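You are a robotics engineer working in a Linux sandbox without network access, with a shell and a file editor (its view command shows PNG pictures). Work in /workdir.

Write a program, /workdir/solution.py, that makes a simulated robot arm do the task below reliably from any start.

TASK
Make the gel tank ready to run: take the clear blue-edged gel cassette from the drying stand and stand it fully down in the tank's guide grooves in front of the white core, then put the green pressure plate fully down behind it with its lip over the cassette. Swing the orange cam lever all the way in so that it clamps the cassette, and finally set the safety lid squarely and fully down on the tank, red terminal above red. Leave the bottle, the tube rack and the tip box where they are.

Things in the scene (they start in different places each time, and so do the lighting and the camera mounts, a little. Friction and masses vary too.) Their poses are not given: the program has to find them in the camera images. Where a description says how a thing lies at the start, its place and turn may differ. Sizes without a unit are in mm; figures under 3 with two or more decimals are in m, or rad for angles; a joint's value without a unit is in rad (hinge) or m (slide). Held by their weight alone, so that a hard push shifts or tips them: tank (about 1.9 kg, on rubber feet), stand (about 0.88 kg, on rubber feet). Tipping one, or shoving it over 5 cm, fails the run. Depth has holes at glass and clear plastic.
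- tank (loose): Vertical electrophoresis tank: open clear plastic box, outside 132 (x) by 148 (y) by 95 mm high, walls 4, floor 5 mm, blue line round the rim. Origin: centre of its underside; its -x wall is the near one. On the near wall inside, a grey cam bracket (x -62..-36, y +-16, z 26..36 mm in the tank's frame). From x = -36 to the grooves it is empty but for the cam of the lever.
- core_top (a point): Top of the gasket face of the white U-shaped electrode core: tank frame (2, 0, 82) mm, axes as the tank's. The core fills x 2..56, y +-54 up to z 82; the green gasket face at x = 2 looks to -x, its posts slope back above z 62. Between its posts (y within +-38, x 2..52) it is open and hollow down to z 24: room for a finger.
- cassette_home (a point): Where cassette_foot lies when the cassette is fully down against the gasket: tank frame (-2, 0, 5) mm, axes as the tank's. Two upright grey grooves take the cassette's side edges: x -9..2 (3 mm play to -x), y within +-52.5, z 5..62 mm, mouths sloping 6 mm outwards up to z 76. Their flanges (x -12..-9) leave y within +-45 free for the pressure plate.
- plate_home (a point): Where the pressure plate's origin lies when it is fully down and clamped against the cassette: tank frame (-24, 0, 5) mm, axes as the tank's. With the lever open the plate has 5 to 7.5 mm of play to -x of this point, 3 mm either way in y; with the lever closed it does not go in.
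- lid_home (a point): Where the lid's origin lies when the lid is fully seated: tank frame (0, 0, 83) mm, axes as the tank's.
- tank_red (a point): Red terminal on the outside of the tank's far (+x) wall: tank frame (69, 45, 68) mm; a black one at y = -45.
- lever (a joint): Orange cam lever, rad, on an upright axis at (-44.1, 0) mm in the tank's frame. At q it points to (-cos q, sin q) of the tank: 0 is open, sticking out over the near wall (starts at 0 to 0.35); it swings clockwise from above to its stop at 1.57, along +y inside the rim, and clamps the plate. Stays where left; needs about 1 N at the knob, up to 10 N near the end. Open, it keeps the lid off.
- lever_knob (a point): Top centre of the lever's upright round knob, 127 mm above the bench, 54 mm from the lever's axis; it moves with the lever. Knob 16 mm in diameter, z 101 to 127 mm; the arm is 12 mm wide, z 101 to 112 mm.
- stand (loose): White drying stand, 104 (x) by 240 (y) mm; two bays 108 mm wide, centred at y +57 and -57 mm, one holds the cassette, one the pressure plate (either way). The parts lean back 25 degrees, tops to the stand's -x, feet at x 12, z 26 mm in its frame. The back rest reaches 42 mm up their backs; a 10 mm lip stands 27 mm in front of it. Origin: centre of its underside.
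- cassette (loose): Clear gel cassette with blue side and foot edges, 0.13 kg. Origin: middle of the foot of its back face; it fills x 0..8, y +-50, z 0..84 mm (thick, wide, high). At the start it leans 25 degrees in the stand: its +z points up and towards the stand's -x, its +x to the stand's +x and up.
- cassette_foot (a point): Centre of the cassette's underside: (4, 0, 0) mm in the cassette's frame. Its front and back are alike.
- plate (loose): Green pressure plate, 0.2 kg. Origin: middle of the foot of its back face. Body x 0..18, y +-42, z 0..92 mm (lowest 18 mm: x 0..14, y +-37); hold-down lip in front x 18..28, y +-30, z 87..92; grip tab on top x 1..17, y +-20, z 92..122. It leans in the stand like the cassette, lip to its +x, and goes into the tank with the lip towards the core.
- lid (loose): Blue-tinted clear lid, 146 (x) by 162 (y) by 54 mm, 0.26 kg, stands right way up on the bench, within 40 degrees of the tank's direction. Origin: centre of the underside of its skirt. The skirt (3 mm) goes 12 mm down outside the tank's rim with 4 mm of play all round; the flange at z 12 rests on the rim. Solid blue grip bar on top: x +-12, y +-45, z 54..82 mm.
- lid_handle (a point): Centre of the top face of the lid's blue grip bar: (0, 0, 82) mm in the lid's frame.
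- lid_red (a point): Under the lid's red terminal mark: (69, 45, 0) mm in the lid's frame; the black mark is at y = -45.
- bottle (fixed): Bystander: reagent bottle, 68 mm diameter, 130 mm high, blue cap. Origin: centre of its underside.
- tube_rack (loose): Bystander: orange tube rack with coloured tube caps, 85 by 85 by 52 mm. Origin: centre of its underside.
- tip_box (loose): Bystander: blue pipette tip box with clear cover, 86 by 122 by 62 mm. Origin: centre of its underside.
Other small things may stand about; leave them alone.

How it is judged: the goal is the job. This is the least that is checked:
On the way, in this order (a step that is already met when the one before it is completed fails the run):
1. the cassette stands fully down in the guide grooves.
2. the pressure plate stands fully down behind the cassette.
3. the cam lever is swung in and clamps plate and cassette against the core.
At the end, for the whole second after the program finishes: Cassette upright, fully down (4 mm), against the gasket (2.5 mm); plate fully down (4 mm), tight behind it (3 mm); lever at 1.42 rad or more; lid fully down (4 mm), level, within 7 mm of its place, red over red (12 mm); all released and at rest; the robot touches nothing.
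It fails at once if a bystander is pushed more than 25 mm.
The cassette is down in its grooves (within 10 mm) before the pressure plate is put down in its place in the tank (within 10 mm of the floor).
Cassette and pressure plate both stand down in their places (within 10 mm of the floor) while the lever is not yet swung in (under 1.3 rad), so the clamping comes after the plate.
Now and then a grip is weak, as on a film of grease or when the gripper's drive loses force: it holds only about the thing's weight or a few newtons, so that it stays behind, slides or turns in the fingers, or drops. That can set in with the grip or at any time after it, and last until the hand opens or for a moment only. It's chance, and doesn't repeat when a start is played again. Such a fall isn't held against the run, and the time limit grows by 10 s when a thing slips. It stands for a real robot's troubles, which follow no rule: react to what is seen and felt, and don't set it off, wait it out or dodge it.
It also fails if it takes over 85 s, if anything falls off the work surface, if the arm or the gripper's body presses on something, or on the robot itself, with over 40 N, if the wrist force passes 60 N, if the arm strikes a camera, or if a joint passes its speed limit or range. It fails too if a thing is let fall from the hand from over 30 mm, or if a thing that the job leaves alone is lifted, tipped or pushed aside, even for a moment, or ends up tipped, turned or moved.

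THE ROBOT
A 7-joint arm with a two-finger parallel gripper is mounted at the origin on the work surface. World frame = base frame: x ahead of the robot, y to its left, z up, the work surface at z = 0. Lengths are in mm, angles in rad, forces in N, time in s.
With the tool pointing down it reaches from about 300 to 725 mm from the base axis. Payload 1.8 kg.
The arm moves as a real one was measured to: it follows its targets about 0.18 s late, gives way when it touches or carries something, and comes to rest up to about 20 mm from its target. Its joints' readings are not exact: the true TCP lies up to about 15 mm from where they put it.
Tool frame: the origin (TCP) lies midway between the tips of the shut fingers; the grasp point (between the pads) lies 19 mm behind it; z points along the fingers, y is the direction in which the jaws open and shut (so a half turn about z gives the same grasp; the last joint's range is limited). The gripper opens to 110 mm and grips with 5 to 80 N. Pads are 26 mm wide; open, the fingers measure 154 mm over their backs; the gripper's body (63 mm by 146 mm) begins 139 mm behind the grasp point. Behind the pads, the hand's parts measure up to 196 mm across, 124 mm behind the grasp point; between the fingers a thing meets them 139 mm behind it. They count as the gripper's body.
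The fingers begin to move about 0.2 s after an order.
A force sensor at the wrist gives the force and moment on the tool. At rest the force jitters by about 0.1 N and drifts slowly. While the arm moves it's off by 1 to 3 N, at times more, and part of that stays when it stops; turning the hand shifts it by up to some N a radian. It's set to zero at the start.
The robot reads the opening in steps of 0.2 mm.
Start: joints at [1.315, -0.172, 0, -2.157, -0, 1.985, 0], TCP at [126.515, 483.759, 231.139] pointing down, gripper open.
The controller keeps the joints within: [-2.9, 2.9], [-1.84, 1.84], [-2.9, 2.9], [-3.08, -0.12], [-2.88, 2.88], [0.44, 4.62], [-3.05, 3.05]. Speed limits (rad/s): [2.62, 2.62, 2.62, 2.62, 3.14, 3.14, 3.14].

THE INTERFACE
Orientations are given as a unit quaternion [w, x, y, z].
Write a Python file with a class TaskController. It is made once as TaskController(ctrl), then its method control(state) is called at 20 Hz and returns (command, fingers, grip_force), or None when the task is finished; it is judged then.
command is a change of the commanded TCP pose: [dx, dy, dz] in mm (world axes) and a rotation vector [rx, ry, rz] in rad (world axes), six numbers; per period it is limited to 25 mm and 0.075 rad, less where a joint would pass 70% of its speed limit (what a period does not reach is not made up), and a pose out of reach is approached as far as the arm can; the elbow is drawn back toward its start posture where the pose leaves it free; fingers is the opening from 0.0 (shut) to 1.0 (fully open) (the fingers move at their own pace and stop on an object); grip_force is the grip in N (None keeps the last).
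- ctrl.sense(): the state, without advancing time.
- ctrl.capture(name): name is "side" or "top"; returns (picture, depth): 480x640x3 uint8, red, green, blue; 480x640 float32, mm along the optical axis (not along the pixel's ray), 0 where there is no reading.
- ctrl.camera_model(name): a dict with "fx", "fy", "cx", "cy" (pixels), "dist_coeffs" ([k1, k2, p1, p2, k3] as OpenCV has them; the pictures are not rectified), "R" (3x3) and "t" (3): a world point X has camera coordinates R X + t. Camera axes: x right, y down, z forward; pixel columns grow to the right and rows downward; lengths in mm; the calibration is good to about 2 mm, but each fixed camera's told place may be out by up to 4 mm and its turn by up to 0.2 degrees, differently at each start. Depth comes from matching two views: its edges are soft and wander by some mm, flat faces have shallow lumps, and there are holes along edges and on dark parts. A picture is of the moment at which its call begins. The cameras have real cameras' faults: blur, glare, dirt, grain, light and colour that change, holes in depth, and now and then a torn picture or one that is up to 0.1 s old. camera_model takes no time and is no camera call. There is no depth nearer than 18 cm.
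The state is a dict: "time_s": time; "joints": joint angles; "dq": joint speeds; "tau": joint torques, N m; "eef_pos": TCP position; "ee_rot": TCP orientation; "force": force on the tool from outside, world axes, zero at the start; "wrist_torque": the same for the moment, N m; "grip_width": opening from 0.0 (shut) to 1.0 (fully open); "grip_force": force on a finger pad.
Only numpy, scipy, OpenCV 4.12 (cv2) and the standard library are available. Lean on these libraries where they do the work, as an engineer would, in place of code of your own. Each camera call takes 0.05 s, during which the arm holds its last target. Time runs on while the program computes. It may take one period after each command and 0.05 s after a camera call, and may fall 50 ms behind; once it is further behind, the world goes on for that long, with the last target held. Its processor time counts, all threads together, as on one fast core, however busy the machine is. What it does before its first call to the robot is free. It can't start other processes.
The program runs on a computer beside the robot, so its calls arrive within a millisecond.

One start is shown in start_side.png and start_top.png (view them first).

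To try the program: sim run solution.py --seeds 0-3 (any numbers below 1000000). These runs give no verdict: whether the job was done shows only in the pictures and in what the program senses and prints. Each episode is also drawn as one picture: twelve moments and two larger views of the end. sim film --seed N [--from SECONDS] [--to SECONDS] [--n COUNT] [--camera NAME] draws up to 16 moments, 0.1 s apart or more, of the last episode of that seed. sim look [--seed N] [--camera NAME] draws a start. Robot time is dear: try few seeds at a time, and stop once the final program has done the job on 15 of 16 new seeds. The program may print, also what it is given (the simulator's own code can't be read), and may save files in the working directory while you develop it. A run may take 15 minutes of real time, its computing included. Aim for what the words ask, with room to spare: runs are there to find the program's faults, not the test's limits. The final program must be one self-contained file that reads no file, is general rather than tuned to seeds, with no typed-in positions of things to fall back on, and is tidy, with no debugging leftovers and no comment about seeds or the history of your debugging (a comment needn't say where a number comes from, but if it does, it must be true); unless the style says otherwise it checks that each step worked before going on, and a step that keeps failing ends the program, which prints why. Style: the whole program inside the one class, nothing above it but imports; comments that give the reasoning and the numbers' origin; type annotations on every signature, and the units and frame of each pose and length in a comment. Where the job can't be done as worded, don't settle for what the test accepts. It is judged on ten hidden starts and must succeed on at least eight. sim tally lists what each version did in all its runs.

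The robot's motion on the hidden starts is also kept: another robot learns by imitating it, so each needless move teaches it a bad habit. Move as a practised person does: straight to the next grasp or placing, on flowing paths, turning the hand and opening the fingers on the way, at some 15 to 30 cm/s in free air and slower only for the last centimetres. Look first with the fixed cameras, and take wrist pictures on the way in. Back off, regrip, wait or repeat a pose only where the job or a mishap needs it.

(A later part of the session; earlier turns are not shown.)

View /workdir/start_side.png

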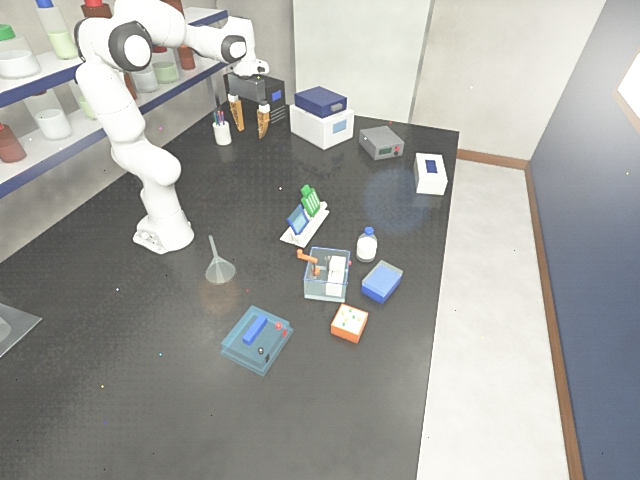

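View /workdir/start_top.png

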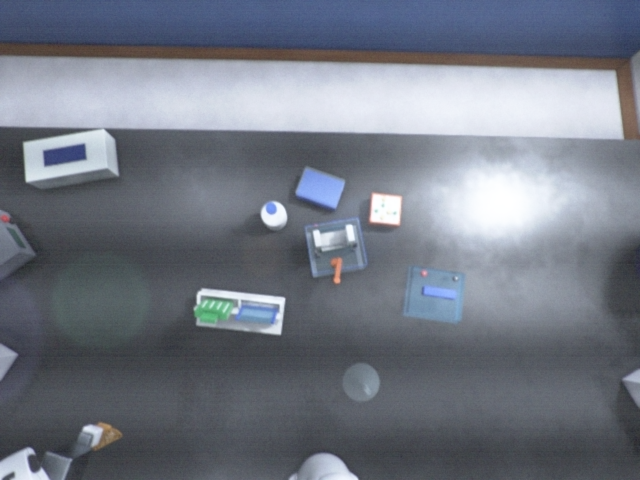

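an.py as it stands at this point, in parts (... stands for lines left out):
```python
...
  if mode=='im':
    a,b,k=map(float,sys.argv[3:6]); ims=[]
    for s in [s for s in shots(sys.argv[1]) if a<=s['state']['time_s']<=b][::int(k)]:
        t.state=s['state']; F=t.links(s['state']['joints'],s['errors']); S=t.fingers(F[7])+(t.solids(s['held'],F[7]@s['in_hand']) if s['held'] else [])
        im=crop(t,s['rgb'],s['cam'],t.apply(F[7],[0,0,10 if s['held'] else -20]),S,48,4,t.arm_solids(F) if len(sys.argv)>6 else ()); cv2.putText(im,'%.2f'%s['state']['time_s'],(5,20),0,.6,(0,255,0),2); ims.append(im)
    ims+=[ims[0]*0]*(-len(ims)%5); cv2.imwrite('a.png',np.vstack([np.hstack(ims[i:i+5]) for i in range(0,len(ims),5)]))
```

```bash
cd /workdir; cp solution.py v1.py; cat > solution.py <<'E'
import itertools
from typing import Any, Callable, Generator, NamedTuple, Optional, Sequence

import cv2
import numpy as np
from scipy.linalg import block_diag
from scipy.spatial.transform import Rotation


class TaskController:
    """Makes a gel tank ready to run: cassette, pressure plate, cam lever, lid.

    Things are found by fitting the outlines of box models to both fixed cameras. The joint
    readings are too far off for 3 mm of play, so the same outline fit is applied on the way to
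    the orange fingers and the carried thing, and a Kalman filter turns it into joint offsets and
    the pose of the thing in the hand. The job is a generator that yields one order per period.

    Units are mm, rad, N and s; px where pictures are meant. A pose is a 4x4 matrix, in the world
    (base) frame unless its comment names another. A change is [shift, rotation vector] in world
    axes, turning about the pose's own origin. A twist [v, w] moves a world point X by v + w x X.
    """

    Order = tuple[np.ndarray, float, float]
    Steps = Generator[Order, None, Any]

    class Failure(Exception):
        """The job cannot go on; the text says why."""

    class Mishap(Exception):
        """A stage went wrong and may be tried again. Arguments: the stage, what happened."""

    class Camera(NamedTuple):
        matrix: np.ndarray      # px
        distortion: np.ndarray
        pose: np.ndarray        # camera frame in the world

    class View(NamedTuple):
        camera: str
        channels: dict[str, np.ndarray]  # 480x640 images, high on the material they are named for
        robot: list[np.ndarray]          # corners (world) of boxes round the arm at that moment

    class Outline(NamedTuple):
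        """One entry for each visible piece of a model's silhouette."""
        rows: np.ndarray    # px that the piece moves outwards per unit of twist
        offset: np.ndarray  # px by which the picture's edge lies outside the piece
        normal: np.ndarray  # outward direction in the picture
        found: np.ndarray   # whether the picture has an edge there at all

    class Fit(NamedTuple):
        change: np.ndarray      # of the filter's state
        covariance: np.ndarray
        support: float          # share of the silhouette that lies on an edge; nan if it is hidden
        surprise: float         # squared Mahalanobis length of the change

    class Leg(NamedTuple):
        goal: np.ndarray                 # pose of the carried thing, or of the TCP if the hand is empty
        speed: float                     # mm/s
        opening: Optional[float] = None  # mm between the fingers, ordered as the leg begins
        looks: tuple[str, ...] = ()      # cameras used in turn along the leg
        feel: bool = False               # contact is expected: the force is no longer tared

    class Part(NamedTuple):
        grasp: tuple[float, float, float]  # TCP in the thing's frame
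        yaw: float      # of the tool's x axis in the thing's frame
        width: float    # between the pads
        wide: float     # opening for the approach
        loose: float    # opening for letting go
        weight: float   # N
        entry_x: float  # of the thing's origin on the way down, tank frame
        seat_x: float   # of the thing's origin at the bottom, tank frame
        seat_z: float
        gate_z: float   # of the thing's origin just before the tight fit begins, tank frame
        aim: float      # how well it has to be lined up there

    # The cassette is held 21 mm deep across its thickness, so that the wedge-shaped finger behind it
    # clears the lever's hub; it enters the middle of the groove and ends against the gasket.
    # The plate is held across the 40 mm of its tab, as the hub leaves no room behind the tab; it goes
    # down the middle of its 5 mm of play. Its shoulders (z 18) pass the cassette's top (z 89) at 71.
    # The yaws make the wrist turn a quarter per stage in one direction: the lever's swing is the second.
    PARTS = {
        "cassette": Part((4, 0, 63), np.pi / 2, 8, 40, 18, 1.3, -7.5, -6.0, 5, 86, 3.5),
        "plate": Part((9, 0, 98), 0.0, 40, 68, 54, 2.0, -26.3, -26.3, 5, 75, 1.8),
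        "lid": Part((0, 0, 59), -np.pi / 2, 24, 56, 50, 2.5, 0.0, 0.0, 83, 100, 1.8),
    }
    STAGES = ("cassette", "plate", "lever", "lid", "finish")

    # Boxes (x0, x1, half y, z0, z1) in each thing's frame, from the task's description. The lid's
    # dome, which it does not give, matches the tank's outside in the pictures.
    SHAPES = {
        "tank": ((-66, 66, 74, 0, 95),),
        "lid": ((-73, 73, 81, 0, 12), (-66, 66, 74, 12, 54)),
        "bar": ((-12, 12, 45, 54, 82),),
        "cassette": ((0, 8, 50, 0, 84),),
        "plate": ((0, 14, 37, 0, 18), (0, 18, 42, 18, 92), (18, 28, 30, 87, 92), (1, 17, 20, 92, 122)),
        "lever": ((-54, 8, 6, 101, 112), (-61, -47, 7, 101, 127)),
    }
    CHANNEL = {"tank": "clear", "bar": "solid", "lid": "blue", "cassette": "blue", "plate": "green", "fingers": "orange"}
    CONTRAST = {"clear": 0.35, "solid": 0.35, "green": 0.04, "blue": 0.04, "orange": 0.06}  # least step of an edge
    LEAN = np.radians(25)
    LEVER_X, LEVER_RADIUS, LEVER_STOP = -44.1, 54.0, 1.57  # axis in the tank frame, knob's distance, rad

    # Modified Denavit-Hartenberg rows (a, alpha in quarter turns, d) of a Franka arm; with the tool's
    # length they reproduce the reported TCP.
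    DH = ((0, 0, 333), (0, -1, 0), (0, 1, 316), (82.5, 1, 0), (-82.5, -1, 384), (0, 1, 0), (88, 1, 0))
    TOOL_LENGTH = 348.3
    FULL_OPENING = 110.0
    # Fitted to pictures of this robot: a finger's (distance from the tip, thickness), its half breadth,
    # and the usual offsets of the joint readings (rad), from which the filter starts.
    FINGER, FINGER_HALF = ((0, 3.8), (35, 18.5), (75, 36), (105, 40)), 12.2
    JOINT_OFFSETS = np.array([0.006, 0.007, 0.002, 0.001, 0.014, -0.007, 0.002])
    # Tuned on a model fitted to logged motion: the delay (s) with which the arm is made to follow its
    # path, each joint's own delay (s), and the lead (rad) that breaks its friction.
    LAG = 0.28
    JOINT_LAG = np.array([0.24, 0.305, 0.235, 0.29, 0.24, 0.27, 0.235])
    JOINT_PLAY = np.array([0.001, 0.001, 0.001, 0.006, 0.015, 0.009, 0.016])

    PERIOD = 0.05
    BLEND = 0.6  # s over which a path's corners, start and end are rounded
    FAST, BRISK, SLOW, CREEP = 280.0, 160.0, 75.0, 30.0  # mm/s
    TURN_RATE = 1.1  # rad/s, under the interface's 1.5
    GRIP_FORCE = 40.0
    BOTH, SIDE = ("side", "top"), ("side",)

    def __init__(self, ctrl: Any) -> None:
        self.ctrl = ctrl
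        self.state: dict[str, Any] = {}
        self.cameras: dict[str, TaskController.Camera] = {}
        self.views: dict[str, TaskController.View] = {}  # the latest of each camera
        self.things: dict[str, np.ndarray] = {}          # where each thing last rested
        self.lever = 0.0                                 # rad
        # The filter's state: 7 joint offsets, a world shift (the cameras' common error) and, as its
        # last six entries, a change of in_hand in tool axes.
        self.errors = np.r_[self.JOINT_OFFSETS, 0, 0, 0]
        self.covariance = np.diag(np.r_[[0.005] * 7, [2.0] * 3, [0.0] * 6] ** 2)
        self.held: Optional[str] = None
        self.in_hand = np.eye(4)                         # the held thing in the tool frame
        self.opening = self.FULL_OPENING                 # mm, as ordered
        self.tare = np.zeros(3)                          # N, world axes
        self.target = np.eye(4)                          # where the true TCP is to be
        self.commanded = np.eye(4)                       # the sum of the orders given
        self.correction = np.zeros(6)                    # change from the reported TCP to the true one
        self.trim = np.zeros(6)                          # change built up by the servo's integrator
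        self.history: list[tuple[float, np.ndarray, np.ndarray]] = []  # time, wanted reported pose, trim
        self.job = self.run()

    def control(self, state: dict[str, Any]) -> Optional[Order]:
        self.state = state
        try:
            return next(self.job, None)
        except self.Failure as failure:
            print(f"Stopped: {failure}")
            return None

    # ---------------------------------------------------------------- geometry

    @staticmethod
    def pose(position: Sequence[float] = (0, 0, 0), turn: Sequence[float] = (0, 0, 0)) -> np.ndarray:
        result = np.eye(4)
        result[:3, :3] = cv2.Rodrigues(np.array(turn, float))[0]
        result[:3, 3] = position
        return result

    @staticmethod
    def apply(pose: np.ndarray, points: Any) -> np.ndarray:
        return np.asarray(points) @ pose[:3, :3].T + pose[:3, 3]

    @staticmethod
    def difference(a: np.ndarray, b: np.ndarray) -> np.ndarray:
        """The change that takes pose b to pose a."""
        return np.r_[a[:3, 3] - b[:3, 3], Rotation.from_matrix(a[:3, :3] @ b[:3, :3].T).as_rotvec()]

    def moved(self, pose: np.ndarray, change: Sequence[float]) -> np.ndarray:
        """The pose after a change; three numbers are a plain shift."""
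        result = self.pose(pose[:3, 3] + change[:3], change[3:] if len(change) > 3 else (0, 0, 0))
        result[:3, :3] = result[:3, :3] @ pose[:3, :3]
        return result

    def twisted(self, pose: np.ndarray, twist: np.ndarray) -> np.ndarray:
        return self.moved(pose, np.r_[twist[:3] + np.cross(twist[3:], pose[:3, 3]), twist[3:]])

    @staticmethod
    def twists(pose: np.ndarray) -> np.ndarray:
        """Columns: the twists of unit shifts along, and unit turns about, the pose's own axes."""
        axes = pose[:3, :3]
        return np.block([[axes, np.cross(pose[:3, 3], axes.T).T], [np.zeros((3, 3)), axes]])

    def box(self, pose: np.ndarray, x0: float, x1: float, y: float, z0: float, z1: float) -> np.ndarray:
        """World corners of a box given in the pose's frame, reaching from -y to y."""
        return self.apply(pose, list(itertools.product((x0, x1), (-y, y), (z0, z1))))

    def solids(self, name: str, pose: np.ndarray) -> list[np.ndarray]:
        return [self.box(pose, *size) for size in self.SHAPES[name]]

    def on_tank(self, x: float, y: float, z: float) -> np.ndarray:
        """World pose of a point of the tank frame, with the tank's axes."""
        return self.things["tank"] @ self.pose((x, y, z))

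    def lever_pose(self, angle: float) -> np.ndarray:
        """The lever's frame: on its axis at bench level, the knob towards -x."""
        return self.on_tank(self.LEVER_X, 0, 0) @ self.pose(turn=(0, 0, -angle))

    # ---------------------------------------------------------------- the robot

    def links(self) -> list[np.ndarray]:
        """Best estimate of the seven joints' frames and, last, the TCP."""
        frames, frame = [], self.pose(self.errors[7:])
        for (a, quarters, d), angle in zip(self.DH, self.state["joints"] + self.errors[:7]):
            frame = frame @ self.pose((a, 0, 0), (quarters * np.pi / 2, 0, 0)) @ self.pose((0, 0, d), (0, 0, angle))
            frames.append(frame)
        return frames + [frame @ self.pose((0, 0, self.TOOL_LENGTH))]

    def hand(self) -> np.ndarray:
        return self.links()[7]

    def reported(self) -> np.ndarray:
        turn = Rotation.from_quat(self.state["ee_rot"], scalar_first=True).as_rotvec()
        return self.pose(self.state["eef_pos"], turn)

    def width(self) -> float:
        return self.state["grip_width"] * self.FULL_OPENING

    def force(self) -> np.ndarray:
        return self.state["force"] - self.tare

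    @staticmethod
    def arm_twists(frames: list[np.ndarray]) -> np.ndarray:
        """Columns: the hand's twist per unit of each of the ten errors."""
        joints = [np.r_[np.cross(frame[:3, 3], frame[:3, 2]), frame[:3, 2]] for frame in frames[:7]]
        return np.c_[np.transpose(joints), np.eye(6)[:, :3]]

    def fingers(self, tool: np.ndarray) -> list[np.ndarray]:
        """World corners of the two fingers."""
        half = self.width() / 2
        corners = np.array([(x, y, -back) for back, thickness in self.FINGER
                            for x in (-self.FINGER_HALF, self.FINGER_HALF) for y in (half, half + thickness)])
        return [self.apply(tool, corners), self.apply(tool, corners * (1, -1, 1))]

    def robot_solids(self) -> list[np.ndarray]:
        """Rough boxes round what can hide an edge: finger mounts, gripper, flange, wrist, forearm; last the fingers."""
        frames = self.links()
        return [self.box(frames[7], -14, 14, self.width() / 2 + 44, -140, -98),
                self.box(frames[7], -33, 33, 76, -235, -150),
                self.box(frames[6] @ self.pose(turn=(0, 0, np.pi / 4)), -48, 92, 46, 50, 107),
                self.box(frames[6], -46, 46, 46, -85, 60),
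                self.box(frames[4], -55, 55, 70, -260, 55),
                self.box(frames[4] @ self.pose((0, 85, 0)), -45, 45, 45, -220, 45)] + self.fingers(frames[7])

    # ---------------------------------------------------------------- pictures

    def project(self, camera: str, points: np.ndarray) -> tuple[np.ndarray, np.ndarray]:
        """Pixels of world points, and their slopes in px per mm."""
        matrix, distortion, pose = self.cameras[camera]
        local = (points - pose[:3, 3]) @ pose[:3, :3]
        pixels, slopes = cv2.projectPoints(local, np.zeros(3), np.zeros(3), matrix, distortion)
        return pixels[:, 0].astype(np.float32), slopes[:, 3:6].reshape(-1, 2, 3) @ pose[:3, :3].T

    def sample(self, view: View, channel: str, points: np.ndarray) -> np.ndarray:
        """A channel's values at a two-dimensional array of world points."""
        pixels = self.project(view.camera, points.reshape(-1, 3))[0].reshape(*points.shape[:2], 2)
        return cv2.remap(view.channels[channel], pixels, None, cv2.INTER_LINEAR)

    def photograph(self, camera: str, count: int = 1) -> View:
        """Averages some pictures into channels that depend little on the light."""
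        self.state = self.ctrl.sense()
        shots = [self.ctrl.capture(camera) for _ in range(count)]
        colour = sum(picture.astype(np.float32) for picture, _ in shots)
        # The middle of both pictures is mostly grey bench, which gives white balance and exposure.
        grey = np.median(colour[180:400:4, 180:420:4].reshape(-1, 3), axis=0) + 1
        red, green, blue = (cv2.GaussianBlur(plane / level, (3, 3), 0.5)
                            for plane, level in zip(cv2.split(colour), grey.tolist()))
        brightness = (red + green + blue) / 3 + 0.5  # the 0.5 keeps the grain of dark parts down
        orange = (red - blue) / brightness
        # Clear plastic leaves a sharp hole in the depth in any light.
        holes = sum(cv2.morphologyEx((depth == 0).astype(np.float32), cv2.MORPH_CLOSE, np.ones((3, 3)))
                    for _, depth in shots)
        clear = cv2.GaussianBlur(holes / count, (3, 3), 0.5)
        channels = {"orange": orange, "blue": -orange, "green": (green - (red + blue) / 2) / brightness,
                    "clear": clear, "solid": 1 - clear, "depth": np.max([depth for _, depth in shots], axis=0)}
        self.views[camera] = self.View(camera, channels, self.robot_solids())
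        return self.views[camera]

    def outline(self, view: View, channel: str, solids: list[np.ndarray], hiding: list[np.ndarray],
                reach: float) -> Outline:
        """Cuts the silhouette of convex solids into 5 px pieces and seeks an edge within reach px of each."""
        hulls, pieces = [], []
        for index, corners in enumerate(solids + hiding):
            pixels = self.project(view.camera, corners)[0]
            ring = cv2.convexHull(pixels, returnPoints=False)[:, 0]
            hulls.append(pixels[ring])
            for a, b in zip(ring, np.roll(ring, -1)) if index < len(solids) else ():
                along = pixels[b] - pixels[a]
                count = round(float(np.hypot(*along)) / 5)
                pieces += [(*(corners[a] + (k + 0.5) / count * (corners[b] - corners[a])), *(along / count), index)
                           for k in range(count)]
        table = np.array(pieces)
        points, span = table[:, :3], table[:, 3:5]
        normal = span[:, ::-1] * (1, -1) / np.hypot(*span.T)[:, None]
        pixels, slopes = self.project(view.camera, points)
        free = np.array([all(cv2.pointPolygonTest(hull, probe, True) < -0.5 for k, hull in enumerate(hulls) if k != own)
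                         for probe, own in zip((pixels + 1.5 * normal).tolist(), table[:, 5])])
        # Profiles across the pieces, in half pixels; the edge is the steepest outward drop, near ones preferred.
        across = np.arange(-reach - 2, reach + 2.1, 0.5)
        grid = (pixels[:, None, None] + normal[:, None, None] * across[:, None]
                + span[:, None, None] * np.linspace(-0.3, 0.3, 4)[:, None, None])
        profile = cv2.remap(view.channels[channel], grid.reshape(-1, len(across), 2).astype(np.float32), None,
                            cv2.INTER_LINEAR, borderMode=cv2.BORDER_REPLICATE).reshape(len(points), 4, -1).mean(axis=1)
        drop = cv2.filter2D(profile, -1, np.float32([[1, 1, 1, 0, -1, -1, -1]]) / 3)[:, 3:-3]
        across = across[3:-3]
        peak = np.argmax((drop * np.exp(-0.35 * (across / reach) ** 2))[:, 1:-1], axis=1) + 1
        before, top, after = (drop[np.arange(len(points)), peak + k] for k in (-1, 0, 1))
        vertex = 0.5 * (before - after) / np.minimum(before - 2 * top + after, -1e-6)
        offset = across[peak] + 0.5 * np.clip(vertex, -1, 1)
        outward = np.einsum("ni,nij->nj", normal, slopes)
        rows = np.c_[outward, np.cross(points, outward)]
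        return self.Outline(rows[free], offset[free], normal[free], top[free] > self.CONTRAST[channel])

    @staticmethod
    def solve(rows: np.ndarray, outlines: list[Outline], prior: np.ndarray, so_far: np.ndarray,
              reach: float) -> tuple[np.ndarray, np.ndarray, np.ndarray]:
        """One robust Gauss-Newton step under a zero-mean prior (a covariance), with 0.4 px of edge noise.

        Returns the estimate, its covariance, and which pieces then lie within 1 px of their edge.
        """
        found = np.hstack([outline.found for outline in outlines])
        target = np.hstack([outline.offset for outline in outlines]) + rows @ so_far
        residual = np.zeros(len(target))
        for _ in range(5):
            weighted = rows.T * (found / 0.4 ** 2 / (1 + (residual / max(reach / 4, 0.6)) ** 2))
            covariance = prior @ np.linalg.inv(np.eye(len(prior)) + weighted @ rows @ prior)
            estimate = covariance @ weighted @ target
            residual = target - rows @ estimate
        return estimate, covariance, found & (np.abs(residual) < 1.0)

    # ---------------------------------------------------------------- finding the things

    def match_box(self, name: str) -> np.ndarray:
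        """Rough pose of the tank or the lid, from the pattern of its depth holes in a plan of the bench."""
        cell = 4.0
        x, y = np.meshgrid(np.arange(200, 850, cell), np.arange(-650, 650, cell), indexing="ij")  # the arm's reach
        plan = self.sample(self.views["top"], "clear", np.dstack([x, y, np.full_like(x, 80)]))  # z of core and bar
        plan[::2] += 0.1  # faint stripes keep the normalised score defined on the bare bench
        u, v = np.mgrid[-30:31, -30:31] * cell
        matches = []
        for yaw in np.radians(np.arange(-72, 73, 6)):  # both have their -x side to the robot
            a, b = u * np.cos(yaw) + v * np.sin(yaw), np.abs(v * np.cos(yaw) - u * np.sin(yaw))
            if name == "tank":  # clear but for the core and the lever
                pattern = (np.abs(a) < 66) & (b < 74) & ~((np.abs(a - 29) < 27) & (b < 54)) & ~((a < -34) & (b < 12))
            else:  # clear but for the bar
                pattern = (np.abs(a) < 70) & (b < 78) & ~((np.abs(a) < 12) & (b < 45))
            scores = cv2.matchTemplate(plan, pattern.astype(np.float32), cv2.TM_CCOEFF_NORMED)
            _, score, _, (column, row) = cv2.minMaxLoc(scores)
            matches.append((score, x[row + 30, 0], y[0, column + 30], yaw))
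        score, *place, yaw = max(matches)
        if score < 0.55:
            raise self.Failure(f"the {name} is not in the top picture")
        return self.pose((*place, 0), (0, 0, yaw))

    def green_patches(self) -> list[np.ndarray]:
        """World points of each sizeable green patch in the top view."""
        channels = self.views["top"].channels
        matrix, distortion, camera = self.cameras["top"]
        mask = (cv2.blur(channels["green"], (3, 3)) > 0.06) & (channels["depth"] > 0)
        _, labels, stats, _ = cv2.connectedComponentsWithStats(mask.astype(np.uint8))
        patches = []
        for label in np.flatnonzero(stats[1:, cv2.CC_STAT_AREA] > 40) + 1:
            rows, columns = np.nonzero(labels == label)
            rays = cv2.undistortPoints(np.c_[columns, rows].astype(float)[:, None], matrix, distortion)[:, 0]
            patches.append(self.apply(camera, np.c_[rays, np.ones(len(rays))] * channels["depth"][rows, columns, None]))
        return patches

    def match_stand(self) -> list[np.ndarray]:
        """Rough poses of stand, cassette and plate: a tall green patch with a clear pane one bay away."""
        pane = np.array([[(4, y, z) for y in np.linspace(-52, 52, 9) for z in np.linspace(20, 84, 5)]])  # cassette frame
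        matches = []
        for points in self.green_patches():
            head = points[(points[:, 2] > 95) & (points[:, 2] < 165), :2]  # its middle lies at x -16 of the stand
            if len(head) < 40 or np.hypot(*head.mean(axis=0)) > 850:
                continue
            # The bays are 114 mm apart, and the parts have room to sit off their middles.
            for yaw, side, gap in itertools.product(np.radians(np.arange(-72, 73, 3)), (-1, 1), (106, 114, 122)):
                stand = self.pose((*head.mean(axis=0), 0), (0, 0, yaw)) @ self.pose((16, side * (gap - 57), 0))
                cassette, plate = (stand @ self.pose((12, side * y, 26), (0, -self.LEAN, 0)) for y in (57, 57 - gap))
                score = np.mean([self.sample(view, "clear", self.apply(cassette, pane)) for view in self.views.values()])
                matches.append((score, stand, cassette, plate))
        score, *poses = max(matches, key=lambda match: match[0], default=(0.0,))
        if score < 0.35:
            raise self.Failure("no stand with plate and cassette is in the pictures")
        return poses

    def fit_scene(self) -> dict[str, float]:
        """Refines all poses together with those of the cameras, so that both cameras agree; returns the supports."""
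        things = self.things
        parts = [("lid", "clear")] + [(name, self.CHANNEL[name]) for name in ("tank", "lid", "bar", "cassette", "plate")]
        # Unknowns and their spreads: 0-11 the two cameras (as the task gives their errors); 12-20 x, y, yaw of
        # tank, lid and stand; 21 the plate along its bay; 22-25 how cassette and plate sit against the back rest;
        # then for each outline the px by which blur swells it.
        spread = np.r_[([2.5] * 3 + [0.002] * 3) * 2, [30, 30, 0.3] * 3, 15, [1.0, 0.01] * 2, [0.4] * 2 * len(parts)]
        total = np.zeros(len(spread))
        for reach in (7, 5, 3, 2, 2):
            motion = {name: np.zeros((6, len(spread))) for name in things}  # twist per unit of each unknown
            for k, name in enumerate(("tank", "lid", "stand")):
                motion[name][:, 12 + 3 * k:15 + 3 * k] = self.twists(things[name])[:, [0, 1, 5]]
            for k, name in enumerate(("cassette", "plate")):
                motion[name] += motion["stand"]
                motion[name][:, 22 + 2 * k:24 + 2 * k] = self.twists(things[name])[:, [0, 5]]
            motion["plate"][:, 21] = self.twists(things["plate"])[:, 1]
            hiding = {"cassette": self.solids("plate", things["plate"]),
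                      "plate": [self.box(things["plate"], -1, 18, 46, -2, 22)]}  # the foot is down in the stand
            blocks, outlines, owners = [], [], []
            for (c, view), (name, channel) in itertools.product(enumerate(self.views.values()), parts):
                owner = "lid" if name == "bar" else name
                outline = self.outline(view, channel, self.solids(name, things[owner]), hiding.get(name, []), reach)
                block = outline.rows @ motion[owner]
                block[:, 6 * c:6 * c + 6] = -outline.rows @ self.twists(self.cameras[view.camera].pose)
                block[:, 26 + len(blocks)] = 1
                blocks.append(block)
                outlines.append(outline)
                owners += [owner] * len(block)
            total[26:] = 0
            estimate, _, agree = self.solve(np.vstack(blocks), outlines, np.diag(spread ** 2), total, reach)
            step, total = estimate - total, estimate
            for c, name in enumerate(self.views):
                camera = self.cameras[name]
                self.cameras[name] = camera._replace(pose=camera.pose @ self.pose(*np.split(step[6 * c:6 * c + 6], 2)))
            for name in things:
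                things[name] = self.twisted(things[name], motion[name] @ step)
        return {name: agree[np.array(owners) == name].mean() for name in set(owners)}

    def locate(self, name: str, guess: np.ndarray, spread: Sequence[float], views: Sequence[View],
               hiding: Sequence[np.ndarray] = (), reaches: Sequence[float] = (5, 3, 2)) -> tuple[np.ndarray, float]:
        """Pose and support of a resting thing near a guess; the spread is in the thing's own axes."""
        prior = np.diag(np.r_[spread, 0.4] ** 2)
        pose, total = guess, np.zeros(7)
        for reach in reaches:
            outlines = [self.outline(view, self.CHANNEL[name], self.solids(name, pose), view.robot + list(hiding), reach)
                        for view in views]
            rows = np.vstack([outline.rows for outline in outlines]) @ self.twists(pose)
            total[6] = 0
            estimate, _, agree = self.solve(np.c_[rows, np.ones(len(rows))], outlines, prior, total, reach)
            pose, total = pose @ self.pose(*np.split((estimate - total)[:6], 2)), estimate
        return pose, agree.sum() / max(len(agree), 8)

    def read_lever(self) -> float:
        """The angle at which the top of the lever's arm and knob covers the most orange."""
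        angles = np.arange(-0.2, 1.85, 0.01)
        marks = [(-r, y, 112) for r in range(20, 48, 5) for y in (-5, 0, 5)]  # lever frame
        marks += itertools.product((-59, -49), (-5, 5), (118, 127))
        points = np.array([self.apply(self.lever_pose(angle), marks) for angle in angles])
        score = sum(self.sample(view, "orange", points).mean(axis=1) for view in self.views.values())
        weight = np.maximum(score - 0.7 * score.max() - 0.3 * np.median(score), 1e-9)
        return float(weight @ angles / weight.sum())

    def survey(self) -> None:
        """Finds everything from the start pose, where the arm hides nothing."""
        for name in self.BOTH:
            model = self.ctrl.camera_model(name)
            matrix = np.array([[model["fx"], 0, model["cx"]], [0, model["fy"], model["cy"]], [0, 0, 1]])
            pose = np.linalg.inv(np.vstack([np.c_[model["R"], model["t"]], [0, 0, 0, 1]]))
            self.cameras[name] = self.Camera(matrix, np.asarray(model["dist_coeffs"], float), pose)
        for attempts_left in (2, 1, 0):  # a picture may be torn
            for name in self.BOTH:
                self.photograph(name, 3)
            try:
                self.things = dict(zip(("stand", "cassette", "plate"), self.match_stand()))
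                self.things.update(tank=self.match_box("tank"), lid=self.match_box("lid"))
                for name, support in self.fit_scene().items():
                    if support < 0.5:
                        raise self.Failure(f"the {name}'s model does not fit the pictures")
                break
            except self.Failure:
                if not attempts_left:
                    raise
        self.lever = float(np.clip(self.read_lever(), 0, self.LEVER_STOP))
        self.update(self.track(self.views["side"], "fingers", self.covariance, (6, 3, 2)))

    # ---------------------------------------------------------------- tracking hand and load

    def track(self, view: View, name: str, covariance: np.ndarray, reaches: Sequence[float],
              slide: float = 0.0, swing: float = 0.0) -> Fit:
        """Fits the filter's state to the fingers or the held thing, starting from a slide and swing between the pads."""
        frames = self.links()
        arm = self.arm_twists(frames)
        # Four more unknowns belong to this picture alone: its age (s), its shift in u and v and the swell (px).
        motion = np.c_[arm, self.twists(frames[7]) * (name != "fingers"), -arm[:, :7] @ self.state["dq"]]
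        prior = block_diag(covariance, np.diag([0.015, 0.4, 0.4, 0.6]) ** 2)
        load = frames[7] @ self.in_hand
        if name == "fingers":
            hiding = view.robot[:-2] + self.solids("lever", self.lever_pose(self.lever))
            hiding += self.solids("bar" if self.held == "lid" else self.held, load) if self.held else []
        else:
            hiding = view.robot + (self.solids("bar", load) if name == "lid" else [])
        estimate = np.zeros(20)
        estimate[[12, 14]] = slide, swing
        for reach in reaches:
            estimate[17:] = 0
            tool = self.twisted(frames[7], motion @ estimate[:17])
            solids = self.fingers(tool) if name == "fingers" else self.solids(name, tool @ self.in_hand)
            outline = self.outline(view, self.CHANNEL[name], solids, hiding, reach)
            if len(outline.rows) < 7:
                return self.Fit(np.zeros(16), covariance, np.nan, 0.0)
            rows = np.c_[outline.rows @ motion, outline.normal, np.ones(len(outline.rows))]
            estimate, posterior, agree = self.solve(rows, [outline], prior, estimate, reach)
        surprise = estimate @ np.linalg.solve(prior + 1e-12 * np.eye(20), estimate)
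        return self.Fit(estimate[:16], posterior[:16, :16], agree.mean(), surprise)

    def update(self, fit: Fit, least_support: float = 0.65) -> bool:
        """Takes a fit into the filter unless it is poor or more than four sigma off."""
        if not (fit.support >= least_support and fit.surprise < 16):
            return False
        self.errors = self.errors + fit.change[:10]
        self.in_hand = self.pose(fit.change[10:13], fit.change[13:]) @ self.in_hand
        self.covariance = (fit.covariance + fit.covariance.T) / 2
        return True

    def look(self, camera: str) -> None:
        """Takes one picture and corrects hand and load by it."""
        view = self.photograph(camera)
        fingers = self.track(view, "fingers", self.covariance, (4, 2.5, 2))
        # Fingers that are in sight and do not fit mean an old or torn picture.
        if not (self.update(fingers) or np.isnan(fingers.support)) or not self.held:
            return
        firm = self.track(view, self.held, self.covariance, (3, 2))
        if camera == "side" and (firm.support < 0.75 or firm.surprise > 9):
            # It may have slipped: between the pads it can slide (tool x, mostly z) and swing (about tool y).
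            loose = self.covariance + np.diag(np.r_[[0] * 10, 3, 0, 10, 0, 0.25, 0] ** 2)
            slipped = max((self.track(view, self.held, loose, (6, 3, 2), slide, swing)
                           for slide, swing in ((0, 0), (12, 0), (5, -0.3), (5, 0.3))),
                          key=lambda fit: np.nan_to_num(fit.support))
            if (slipped.support > firm.support + 0.2 or firm.surprise > 16) and self.update(slipped, 0.75):
                print(f"The {self.held} has shifted in the fingers.")
                return
        self.update(firm)

    def take_hold(self, name: str) -> None:
        """Starts in_hand: the pads square the thing up, and its other three freedoms stay as it rested."""
        frames = self.links()
        free = np.array([1, 0, 1, 0, 1, 0])
        gap = self.difference(np.linalg.inv(frames[7]) @ self.things[name] @ self.grasp_pose(name), np.eye(4)) * free
        self.in_hand = self.pose(gap[:3], gap[3:]) @ np.linalg.inv(self.grasp_pose(name))
        # In those freedoms any error of the hand is the opposite error of in_hand.
        opposite = -free[:, None] * np.linalg.solve(self.twists(frames[7]), self.arm_twists(frames))
        link = np.vstack([np.eye(10), opposite])
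        self.covariance = link @ self.covariance[:10, :10] @ link.T
        self.covariance[10:, 10:] += np.diag([1.2, 0.3, 1.2, 0.005, 0.015, 0.008]) ** 2
        self.held = name

    def learn_height(self, height: float) -> None:
        """Tells the filter that the held thing's origin is at this world z, to 0.7 mm.

        Over the tank only the side camera sees the hand, and it cannot tell lower from nearer.
        """
        frames = self.links()
        point = (frames[7] @ self.in_hand)[:3, 3]
        row = np.r_[0, 0, 1, np.cross(point, (0, 0, 1))] @ np.c_[self.arm_twists(frames), self.twists(frames[7])]
        variance = row @ self.covariance @ row + 0.7 ** 2
        gain = self.covariance @ row / variance
        miss = height - point[2]
        self.update(self.Fit(gain * miss, self.covariance - np.outer(gain, gain) * variance, 1.0, miss ** 2 / variance))

    # ---------------------------------------------------------------- moving

    def step(self, target: np.ndarray, trim_gain: float = 3.5) -> Steps:
        """One period of the servo that makes the true TCP follow the target, LAG late.

        The arm is soft and its joints stick, so the order is the target plus a lead for each joint's
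        delay and friction, for the load's sag (1.9 mm/N), and PID terms on the remaining error.
        """
        now, reported, frames = self.state["time_s"], self.reported(), self.links()
        if np.linalg.norm(self.state["force"]) > 35:
            raise self.Failure("the hand has run into something")
        self.correction += 0.3 * (self.difference(frames[7], reported) - self.correction)
        wanted = self.moved(target, -self.correction)
        elapsed = min(now - self.history[-1][0], 0.15)
        self.history = self.history[-10:] + [(now, wanted, self.trim)]
        times = [entry[0] for entry in self.history]
        gaps = np.array([self.difference(entry[1], reported) for entry in self.history])
        ages = np.array([0, 0.1, self.LAG - 0.05, self.LAG, self.LAG + 0.05])
        latest, recent, after, error, before = np.transpose([np.interp(now - ages, times, gap) for gap in gaps.T])
        jacobian = self.arm_twists(frames)[:, :7]
        jacobian[:3] += np.cross(jacobian[3:].T, frames[7][:3, 3]).T
        inverse = np.linalg.pinv(jacobian)
        rates = inverse @ (latest - recent) / 0.1
        friction = self.JOINT_PLAY * np.tanh((rates + 7 * inverse @ error) / 0.09)
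        lead = jacobian @ (friction + (self.JOINT_LAG - self.LAG) * rates)
        lead[2] += 1.9 * self.PARTS[self.held].weight if self.held else 0
        error_rate = (after - before) / 0.1 - jacobian @ self.state["dq"]
        limit = np.repeat([30, 0.08], 3)
        self.trim = np.clip(self.trim + trim_gain * elapsed * error, -limit, limit)
        order = self.difference(self.moved(wanted, lead + 0.65 * error + 0.075 * error_rate + self.trim), self.commanded)
        order /= max(1.0, np.linalg.norm(order[:3]) / 24.5, np.linalg.norm(order[3:]) / 0.074)  # the interface's limits
        self.commanded = self.moved(self.commanded, order)
        # What joint offsets do not explain grows with the way travelled: 1 mm per metre's root.
        self.covariance[7:10, 7:10] += np.eye(3) * 0.001 * np.linalg.norm(target[:3, 3] - self.target[:3, 3])
        self.target = target
        yield order, self.opening / self.FULL_OPENING, self.GRIP_FORCE

    def halt(self) -> None:
        """Stays where the hand is, and forgets what the integrator has built up against a contact."""
        self.target = self.hand()
        self.trim = self.history[0][2] if self.history else self.trim
        self.correction = self.difference(self.target, self.reported())
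        self.history = [(self.state["time_s"] - self.PERIOD, self.reported(), self.trim)]

    def wait(self, seconds: float, until: Callable[[], bool] = lambda: False, trim_gain: float = 0.0) -> Steps:
        """Holds the target for at most so long; returns whether the condition came true."""
        end = self.state["time_s"] + seconds
        while self.state["time_s"] < end - 1e-6 and not until():
            yield from self.step(self.target, trim_gain)
        return until()

    def follow(self, legs: Sequence[Leg], until: Callable[[], bool] = lambda: False,
               pace: Callable[[], float] = lambda: 1.0) -> Steps:
        """Moves through the legs without stopping; returns whether until() ended it on a feeling leg.

        The path is the polygon through the goals, averaged over BLEND seconds. pace() scales its clock.
        A carried thing gives way to side forces on feeling legs, so that slopes can guide it.
        """
        carried = self.in_hand if self.held else np.eye(4)
        start = self.target @ carried
        knots = np.array([np.zeros(6)] + [self.difference(leg.goal, start) for leg in legs])
        times = np.cumsum([0] + [max(np.linalg.norm(way[:3]) / leg.speed, np.linalg.norm(way[3:]) / self.TURN_RATE, 1e-3)
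                                 for leg, way in zip(legs, np.diff(knots, axis=0))])
        ages, weights = np.linspace(0, self.BLEND, 25), np.hanning(25) / 12
        clock, rate, give = 0.0, 1.0, np.zeros(6)
        cameras, looked, last = 0, -1.0, self.state["time_s"] - self.PERIOD
        while clock < times[-1] + self.BLEND:
            leg = legs[int(np.clip(np.searchsorted(times, clock - self.BLEND / 2) - 1, 0, len(legs) - 1))]
            if self.held and self.width() < self.PARTS[self.held].width - 5.5:  # a firm grip reads 2.3 mm short
                raise self.Mishap(self.held, f"the {self.held} has slipped out of the fingers")
            if leg.feel and until():
                return True
            self.opening = self.opening if leg.opening is None else leg.opening
            if leg.looks and self.state["time_s"] > looked + 0.12:  # each picture costs a period's order
                self.look(leg.looks[cameras % len(leg.looks)])
                self.state = self.ctrl.sense()
                cameras, looked = cameras + 1, self.state["time_s"]
            if not leg.feel:
                self.tare += 0.15 * self.force()
            elif self.held:
                push = self.force()[:2]
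                give[:2] += 0.1 * (push - np.clip(push, -2, 2))  # 2 mm/s per N beyond the sensor's own 2 N
            if self.held:  # make up for corrections of in_hand gently
                slip = 0.4 * self.difference(self.in_hand, carried)
                carried = self.moved(carried, slip / max(1.0, np.linalg.norm(slip[3:]) / 0.03))
            rate += 0.5 * (pace() - rate)
            clock, last = clock + rate * min(self.state["time_s"] - last, 0.15), self.state["time_s"]
            along = np.array([weights @ np.interp(clock - ages, times, knot) for knot in knots.T])
            yield from self.step(self.moved(start, along + give) @ np.linalg.inv(carried))
        return False

    def rise(self, height: float) -> Leg:
        """The leg that takes the empty hand straight up to a world z."""
        return self.Leg(self.moved(self.target, (0, 0, max(0.0, height - self.target[2, 3]))), self.BRISK)

    # ---------------------------------------------------------------- the stages

    def grasp_pose(self, name: str) -> np.ndarray:
        """The TCP in the thing's frame, pointing down it."""
        part = self.PARTS[name]
        return self.pose(part.grasp, (0, 0, part.yaw)) @ self.pose(turn=(np.pi, 0, 0))

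    def pick(self, name: str) -> Steps:
        """Comes down along the thing's own upright, looking at the fingers on the way in, and grips it."""
        part = self.PARTS[name]
        grasp = self.things[name] @ self.grasp_pose(name)

        def back(distance: float) -> np.ndarray:
            return grasp @ self.pose((0, 0, -distance))

        legs = [self.Leg(back(70), self.BRISK, part.wide)]
        if np.linalg.norm(self.difference(back(70), self.target)[:2]) > 40:
            # Across the bench the tips stay 40 mm above the tallest thing, the plate in the stand (144 mm).
            over = back(max(85.0, (185 - grasp[2, 3]) / -grasp[2, 2]))
            legs = [self.rise(175), self.Leg(over, self.FAST, part.wide)] + legs
        legs += [self.Leg(back(28), self.SLOW, looks=self.BOTH), self.Leg(grasp, self.SLOW, feel=True)]
        if (yield from self.follow(legs, lambda: self.force() @ grasp[:3, 2] < -8)):
            raise self.Mishap(name, f"a finger has landed on the {name}")
        self.confirm(self.STAGES[self.STAGES.index(name) - 1])
        self.opening = 0.0
        yield from self.wait(0.25, trim_gain=3.5)  # the arm arrives while the fingers start
        if not (yield from self.wait(0.7, lambda: self.state["grip_force"] > 0.6 * self.GRIP_FORCE)):
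            raise self.Mishap(name, f"the grip on the {name} is weak")
        if abs(self.width() - part.width) > 5:
            raise self.Mishap(name, f"the fingers have missed the {name}")
        self.take_hold(name)

    def carry_legs(self, name: str) -> list[Leg]:
        """Draws the thing out along its own upright and takes it to 143 mm, 16 mm above knob and tab, over its place."""
        start = self.target @ self.in_hand
        free = start @ self.pose((0, 0, 25))  # past the stand's 10 mm lip
        above = self.on_tank(self.PARTS[name].entry_x, 0, 143)
        height = 150.0
        if name == "cassette" and (self.things["plate"] - start)[:2, 3] @ (above - start)[:2, 3] > 0:
            height = 170.0  # the way leads over the plate
        return [self.Leg(free, 100), self.Leg(self.moved(free, (0, 0, 30)), 120, looks=self.BOTH),
                self.Leg(self.moved(free, (0, 0, max(30.0, height - free[2, 3]))), self.BRISK), self.Leg(above, self.FAST)]

    def lower(self, name: str, legs: list[Leg], nudge: Sequence[float]) -> Steps:
        """After the given legs, lowers the thing until it meets 6 N; the nudge is (x, y) in the tank frame."""
        part = self.PARTS[name]
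        entry = np.array([part.entry_x, 0]) + nudge
        to_tank = np.linalg.inv(self.things["tank"])

        def pace() -> float:
            # Lingers just above the tight fit for as long as the thing is not lined up with it.
            planned, actual = (to_tank @ tool @ self.in_hand for tool in (self.target, self.hand()))
            room = planned[2, 3] - part.gate_z
            miss = np.linalg.norm(actual[:2, 3] - entry)
            if room < -3 or np.linalg.norm(planned[:2, 3] - entry) > 40:
                return 1.0
            return float(np.clip(max(room / 20, 1 + part.aim - miss), 0.08, 1))

        height = (legs[-1].goal)[2, 3]
        if height > 115:
            legs = legs + [self.Leg(self.on_tank(*entry, 108), 60, looks=self.SIDE)]
        slow_z = part.seat_z + 9
        legs = legs + [self.Leg(self.on_tank(part.seat_x + nudge[0], nudge[1], slow_z), self.SLOW, feel=True),
                       self.Leg(self.on_tank(part.seat_x + nudge[0], nudge[1], part.seat_z - 14), self.CREEP, feel=True)]
        touched = yield from self.follow(legs, lambda: self.force()[2] > 6, pace)
        self.halt()
        return touched

    def place(self, name: str) -> Steps:
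        """Seats the held thing and lets go. If it catches, it is lifted off and tried a little to one side."""
        part = self.PARTS[name]
        legs, nudge = self.carry_legs(name), (0.0, 0.0)
        # The side camera measures x well and y less so, hence the order.
        for next_nudge in ((1, 3), (1, -3), (-2.5, 0), (3, 0), (0, 6), (0, -6), None):
            touched = yield from self.lower(name, legs, nudge)
            height = (self.hand() @ self.in_hand)[2, 3]
            if height < part.seat_z + 6:  # half the depth of the lid's skirt
                break
            if next_nudge is None:
                raise self.Failure(f"the {name} keeps catching {height - part.seat_z:.0f} mm above its seat")
            print(f"The {name} has caught {height - part.seat_z:.0f} mm above its seat.")
            nudge = next_nudge
            legs = [self.Leg(self.moved(self.target @ self.in_hand, (0, 0, 8)), 50, looks=self.SIDE),
                    self.Leg(self.on_tank(part.entry_x + nudge[0], nudge[1], height + 12), 20, looks=self.SIDE)]
        if touched:
            self.learn_height(part.seat_z)
            self.halt()
        self.things[name] = self.on_tank(part.seat_x, 0, part.seat_z)
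        self.held, self.opening = None, part.loose
        yield from self.wait(0.8, lambda: self.width() > part.width + 4)

    def swing_lever(self) -> Steps:
        """Straddles the knob and pushes it round with one finger, so that the hand cannot fight the axis."""
        opening, lead = 30.0, 8.0  # mm; when the finger touches the 16 mm knob, the TCP leads it by this much

        def at_knob(angle: float, ahead: float = 0.0, z: float = 107.0) -> np.ndarray:
            # At z 107 the tips are 10 mm above the plate's body and 20 mm down the knob.
            return self.lever_pose(angle) @ self.pose((-self.LEVER_RADIUS, ahead, z), (np.pi, 0, 0))

        if np.linalg.norm(self.difference(self.target, self.things["plate"] @ self.grasp_pose("plate"))[:3]) < 12:
            # The fingers are still either side of the tab and only have to slide out along the lever's arm.
            legs = [self.Leg(self.on_tank(-48, 0, 108) @ self.pose(turn=(np.pi, 0, 0)), 110),
                    self.Leg(at_knob(self.lever), 110, opening)]
        else:
            legs = [self.rise(175), self.Leg(at_knob(self.lever, z=160), self.FAST, opening),
                    self.Leg(at_knob(self.lever), self.SLOW)]
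        yield from self.follow(legs)
        self.photograph("side")
        self.confirm("plate")
        # The path runs 3 mm past the stop. About 11 N at the knob would begin to tip the tank.
        end = self.LEVER_STOP + 3 / self.LEVER_RADIUS
        arc = [self.Leg(at_knob(angle, lead), 90 if angle < 1.3 else 40, feel=True)
               for angle in np.linspace(self.lever, end, 14)[1:]]

        def resisted() -> bool:
            return np.linalg.norm(self.force()[:2]) > 10.5

        if not (yield from self.follow(arc, resisted)):
            yield from self.wait(self.LAG + 0.1, resisted, 3.5)
        self.halt()
        knob = self.apply(np.linalg.inv(self.lever_pose(0)) @ self.target, (0, lead, 0))  # frame of the open lever
        self.lever = min(float(np.arctan2(knob[1], -knob[0])), self.LEVER_STOP)
        if self.lever < 1.45:
            raise self.Mishap("lever", f"the lever has stuck at {self.lever:.2f} rad")
        self.target = self.target @ self.pose((0, 4, 0))  # take the finger off the knob before rising

    def seated(self, name: str, views: Sequence[View]) -> bool:
        """Whether the views show the thing in its place; deeper down the tank hides cassette and plate."""
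        part = self.PARTS[name]
        seat = self.on_tank(part.seat_x, 0, part.seat_z)
        hiding = self.solids("bar", seat) if name == "lid" else [self.box(seat, -1, 19, 52, -2, 45)]
        pose, support = self.locate(name, seat, (2, 2, 2, 0.02, 0.02, 0.02), views, hiding, (3, 2))
        print("SEATED", name, round(support, 2), self.difference(pose, seat).round(2))
        return support > 0.4 and pose[2, 3] < part.seat_z + 5

    def confirm(self, stage: str) -> None:
        """Checks an earlier stage in the latest pictures, and once more in new ones before it is called wrong."""
        for cameras in (self.SIDE if stage in ("plate", "lid") else self.BOTH,) * 2:
            views = [self.views[camera] for camera in cameras]
            if stage == "lever":
                # Pushing the lever may have moved the tank.
                tank, support = self.locate("tank", self.things["tank"], (4, 4, 0, 0, 0, 0.04), views)
                print("TANK", round(support, 2), self.difference(tank, self.things["tank"]).round(2))
                if support > 0.7 and np.abs(self.solids("tank", tank)[0] - self.solids("tank", self.things["tank"])[0]).max() > 2:
                    self.things["tank"] = tank
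                self.lever = self.read_lever()
                print("LEVER", self.lever)
            if stage == "finish" or (self.lever > 1.44 if stage == "lever" else self.seated(stage, views)):
                return
            for camera in cameras:
                self.photograph(camera, 2)
        raise self.Mishap(stage, f"the pictures do not show the {stage} in its place")

    def finish(self) -> Steps:
        yield from self.follow([self.rise(205)])  # 40 mm above the lid's bar
        self.photograph("side")
        self.confirm("lid")

    def recover(self, name: str) -> Steps:
        """Lets go, backs off and finds the thing again; returns whether it is in its place after all."""
        part = self.PARTS[name]
        self.held, self.opening = None, part.loose
        self.halt()
        yield from self.wait(0.3)
        yield from self.follow([self.Leg(self.target @ self.pose((0, 0, -50)), self.BRISK)])
        views = [self.photograph(camera, 2) for camera in self.BOTH]
        pose, support = self.locate(name, self.things[name], (8, 8, 8, 0.1, 0.1, 0.1), views, reaches=(7, 5, 3, 2))
        if self.seated(name, views):
            return True
        if support < 0.6:
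            raise self.Failure(f"the {name} is lost")
        self.things[name] = pose
        return False

    def run(self) -> Steps:
        """The whole job. After a mishap it takes up the stage concerned again, three times at most."""
        self.survey()
        self.state = self.ctrl.sense()
        self.commanded = self.reported()
        self.halt()
        index, mishaps = 0, []
        while index < len(self.STAGES):
            stage = self.STAGES[index]
            try:
                if stage in self.PARTS:
                    yield from self.pick(stage)
                    yield from self.place(stage)
                else:
                    yield from self.swing_lever() if stage == "lever" else self.finish()
                index += 1
            except self.Mishap as mishap:
                stage, reason = mishap.args
                mishaps.append(stage)
                if mishaps.count(stage) > 3:
                    raise self.Failure(f"{reason}, for the fourth time in this stage")
                print(f"Mishap: {reason}.")
                index = self.STAGES.index(stage)
                if stage in self.PARTS and (yield from self.recover(stage)):
                    index += 1
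        print("The tank is ready to run.")
E
cat > devtail.py <<'E'


import pickle as _pk, os as _os, time as _tm
_Base = TaskController
class _Ctrl:
    def __init__(s, c, o): s.c=c; s.o=o
    def sense(s): return s.c.sense()
    def camera_model(s, n): return s.c.camera_model(n)
    def capture(s, n):
        st=s.c.sense(); r=s.c.capture(n); o=s.o
        o._shots.append(dict(cam=n,state=st,rgb=r[0],depth=r[1],held=o.held,in_hand=o.in_hand.copy(),errors=o.errors.copy(),cov=o.covariance.copy(),lever=o.lever,things=dict(o.things)))
        return r
class TaskController(_Base):
    def __init__(s, ctrl):
        s._shots=[]; s._log=[]; s._tr=[]; s._raw=ctrl
        super().__init__(_Ctrl(ctrl, s))
    def track(s,view,name,*a,**k):
        r=super().track(view,name,*a,**k); s._tr.append((s.state['time_s'],view.camera,name,r[2],r[3],r[0])); return r
    def lower(s,name,legs,nudge):
        r=yield from super().lower(name,legs,nudge); p=s.PARTS[name]; Ri=s.things['tank'][:3,:3].T
        d=s.difference(np.linalg.inv(s.things['tank'])@s.hand()@s.in_hand,s.pose((p.seat_x,0,p.seat_z)))*[1,1,1,57,57,57]
        print('  %.1f'%s.state['time_s'],name,r,d.round(1),(Ri@s.force()).round(1),(Ri@(s.state['wrist_torque']-s._log[-5]['st']['wrist_torque'])).round(2)); return r
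    def swing_lever(s):
        yield from super().swing_lever(); print('  %.1f lever %.2f'%(s.state['time_s'],s.lever),s.force().round(1))
    def control(s, st):
        t=_tm.process_time(); err=None
        try: r=super().control(st)
        except Exception as e:
            import traceback; traceback.print_exc(); r=None
        if r is not None:
            H=s.history; e=np.array([np.interp(H[-1][0]-s.LAG,[h[0] for h in H],g) for g in np.array([s.difference(h[1],s.reported()) for h in H]).T])
            s._log.append(dict(st=s.state,target=s.target,hand=s.hand(),held=s.held,in_hand=s.in_hand,trim=s.trim.copy(),cmd=s.commanded,cpu=_tm.process_time()-t,opening=s.opening,tare=s.tare.copy(),errors=s.errors,error=e))
        if r is None or (st['time_s']>84 and not hasattr(s,'_sv')): s._sv=1; s._save()
        return r
    def _save(s):
        m={n:s._raw.camera_model(n) for n in('top','side')}
        tag='%06d'%(abs(m['top']['t'][0]*1e3+m['top']['t'][2]*1e4)%1e6); d='/workdir/runs/'+tag; _os.makedirs(d,exist_ok=True)
        for f in _os.listdir(d): _os.remove(d+'/'+f)
        _pk.dump(dict(log=s._log,tr=s._tr,m=m,cams={k:tuple(v) for k,v in s.cameras.items()},things=s.things,errors=s.errors),open(d+'/log.pkl','wb'))
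        for i in range(0,len(s._shots),25):
            _pk.dump([dict(x,depth=x['depth'].astype(np.uint16)) for x in s._shots[i:i+25]],open(d+'/s%03d.pkl'%i,'wb'))
        print('tag',tag,'t=%.1f'%s.state['time_s'],(s.errors[:7]*1e3).round(0),s.errors[7:].round(1))
E
python3 - <<'E'
s=open('an.py').read()
s=s.replace("F=t.links(s['state']['joints'],s['errors'])","t.errors=s['errors']; F=t.links()").replace("t.arm_solids(F)","t.robot_solids()[:-2]")
open('an.py','w').write(s)
E
sh go.sh 0-3
```

```text
seed 0: ran (34.73 s, 0.23 s of it while the program computed)
  peaks (forces smoothed over 0.04 s; joint_speed as a share of its limit): {'wrist_N': 7.53, 'joint_speed': 0.4}
  printed:
      10.2 cassette True [ 0.5 -0.1 -1.7  0.  -0.1  0. ] [-2.4 -1.7  7.7] [-0.36  0.9   0.05]
    SEATED cassette 0.79 [-1.17  0.13 -2.61 -0.01  0.01 -0.  ]
      19.9 plate True [ 2.2 -0.2 -0.7  0.  -0.3 -0. ] [-0.7 -2.   7.5] [-0.33  0.33  0.  ]
    SEATED plate 0.7 [ 0.68  1.45  1.21 -0.02  0.01  0.  ]
      24.1 lever 1.57 [-3.3  1.4  1.2]
    TANK 0.9 [-0.12  0.3   0.    0.    0.    0.01]
    LEVER 1.5945002820650418
      32.1 lid True [ 0.5 -0.5 -0.  -0.1 -0.1 -0.1] [-1.3  0.1  6.4] [-0.23  0.66 -0.01]
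    SEATED lid 0.97 [ 0.02  0.51  0.11  0.01  0.   -0.  ]
    The tank is ready to run.
    tag 266285 t=33.3 [ 6.  6. -0.  0. 18. -9. -1.] [1.5 1.5 0.2]
seed 1: ran (36.88 s, 0.23 s of it while the program computed)
  peaks (forces smoothed over 0.04 s; joint_speed as a share of its limit): {'wrist_N': 9.26, 'joint_speed': 0.39}
  printed:
      12.1 cassette True [ 0.4  0.5  1.   0.1 -0.1 -0.3] [-3.7 -1.   7.7] [-0.14  0.97  0.15]
    SEATED cassette 0.82 [-1.54  2.36 -0.1  -0.02  0.01  0.01]
      22.2 plate True [ 0.2 -0.3 -1.1 -0.  -0.1 -0. ] [-2.  -1.6  9.1] [-0.46  0.33 -0.04]
    SEATED plate 0.8 [-1.79 -0.83 -0.33 -0.01  0.04  0.02]
      26.5 lever 1.57 [-3.5  1.   3.1]
    TANK 0.9 [0.03 0.11 0.   0.   0.   0.  ]
    LEVER 1.572236628499282
      34.2 lid True [ 0.7  0.5  0.5  0.1 -0.1  0. ] [-1.6  0.6  8.6] [0.07 0.85 0.04]
    SEATED lid 1.0 [-0.13  0.52  0.67  0.01  0.   -0.  ]
    The tank is ready to run.
    tag 486377 t=35.5 [ 6.  5. -0. -2. 24. -9. -0.] [-0.9  3.5 -0.4]
seed 2: ran (33.25 s, 0.3 s of it while the program computed)
  peaks (forces smoothed over 0.04 s; joint_speed as a share of its limit): {'wrist_N': 5.39, 'joint_speed': 0.43}
  printed:
    The cassette has shifted in the fingers.
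      9.8 cassette True [ 1.  -0.1 -0.1 -0.  -0.1 -0.1] [-1.5 -1.3  6.1] [-0.35  0.59  0.04]
    SEATED cassette 0.82 [ 0.59  2.55  0.05 -0.03 -0.01  0.  ]
      19.0 plate True [ 0.5 -0.2 -1.4 -0.  -0.1 -0. ] [-1.1 -2.9 10.2] [-1.07  0.24 -0.02]
    SEATED plate 0.67 [ 1.31 -0.48 -0.94  0.    0.    0.  ]
      23.3 lever 1.57 [-3.5  1.6  2.8]
    TANK 0.91 [ 0.1 -0.2  0.   0.   0.   0. ]
    LEVER 1.5955093010291064
      30.5 lid True [-0.5  0.8  2.7  0.1  0.1 -0.1] [-2.4  0.4  6. ] [-0.14  0.42 -0.02]
    SEATED lid 0.94 [ 0.04  0.66  0.58 -0.   -0.01 -0.01]
    The tank is ready to run.
    tag 502277 t=31.8 [ 8.  6.  2.  0. 18. -7.  5.] [ 1.3  3.  -0.6]
seed 3: ran (35.46 s, 0.21 s of it while the program computed)
  peaks (forces smoothed over 0.04 s; joint_speed as a share of its limit): {'wrist_N': 7.92, 'joint_speed': 0.66}
  printed:
      10.8 cassette True [ 1.6 -0.5  2.9 -0.1 -0.2 -0.1] [-1.  -0.6  7.1] [-0.1   0.57 -0.01]
    SEATED cassette 0.79 [ 0.96  0.37  0.13  0.01 -0.02 -0.  ]
      20.0 plate True [ 1.6 -1.  -1.3 -0.1 -0.3 -0. ] [-1.2 -0.7  7.6] [0.11 0.48 0.03]
    SEATED plate 0.91 [-1.4   0.4   0.82 -0.   -0.01  0.01]
      24.3 lever 1.57 [-3.6  0.4  2.7]
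    TANK 0.9 [-0.    0.11  0.    0.    0.    0.  ]
    LEVER 1.5898836182810872
      32.8 lid True [ 0.2 -1.7  0.8 -0.3  0.  -0.1] [-3.4  0.7 10.1] [ 0.18  0.79 -0.  ]
    SEATED lid 0.94 [ 0.91 -0.43 -0.53  0.01 -0.   -0.01]
    The tank is ready to run.
    tag 694371 t=34.1 [ 6.  5. -1. -4. 22. -1.  2.] [-4.1  4.9  0.1]
seed 0 drawn, picture: /workdir/pics/film_25_0.png
seed 1 drawn, picture: /workdir/pics/film_25_1.png
seed 2 drawn, picture: /workdir/pics/film_25_2.png
seed 3 drawn, picture: /workdir/pics/film_25_3.png
4 run
```

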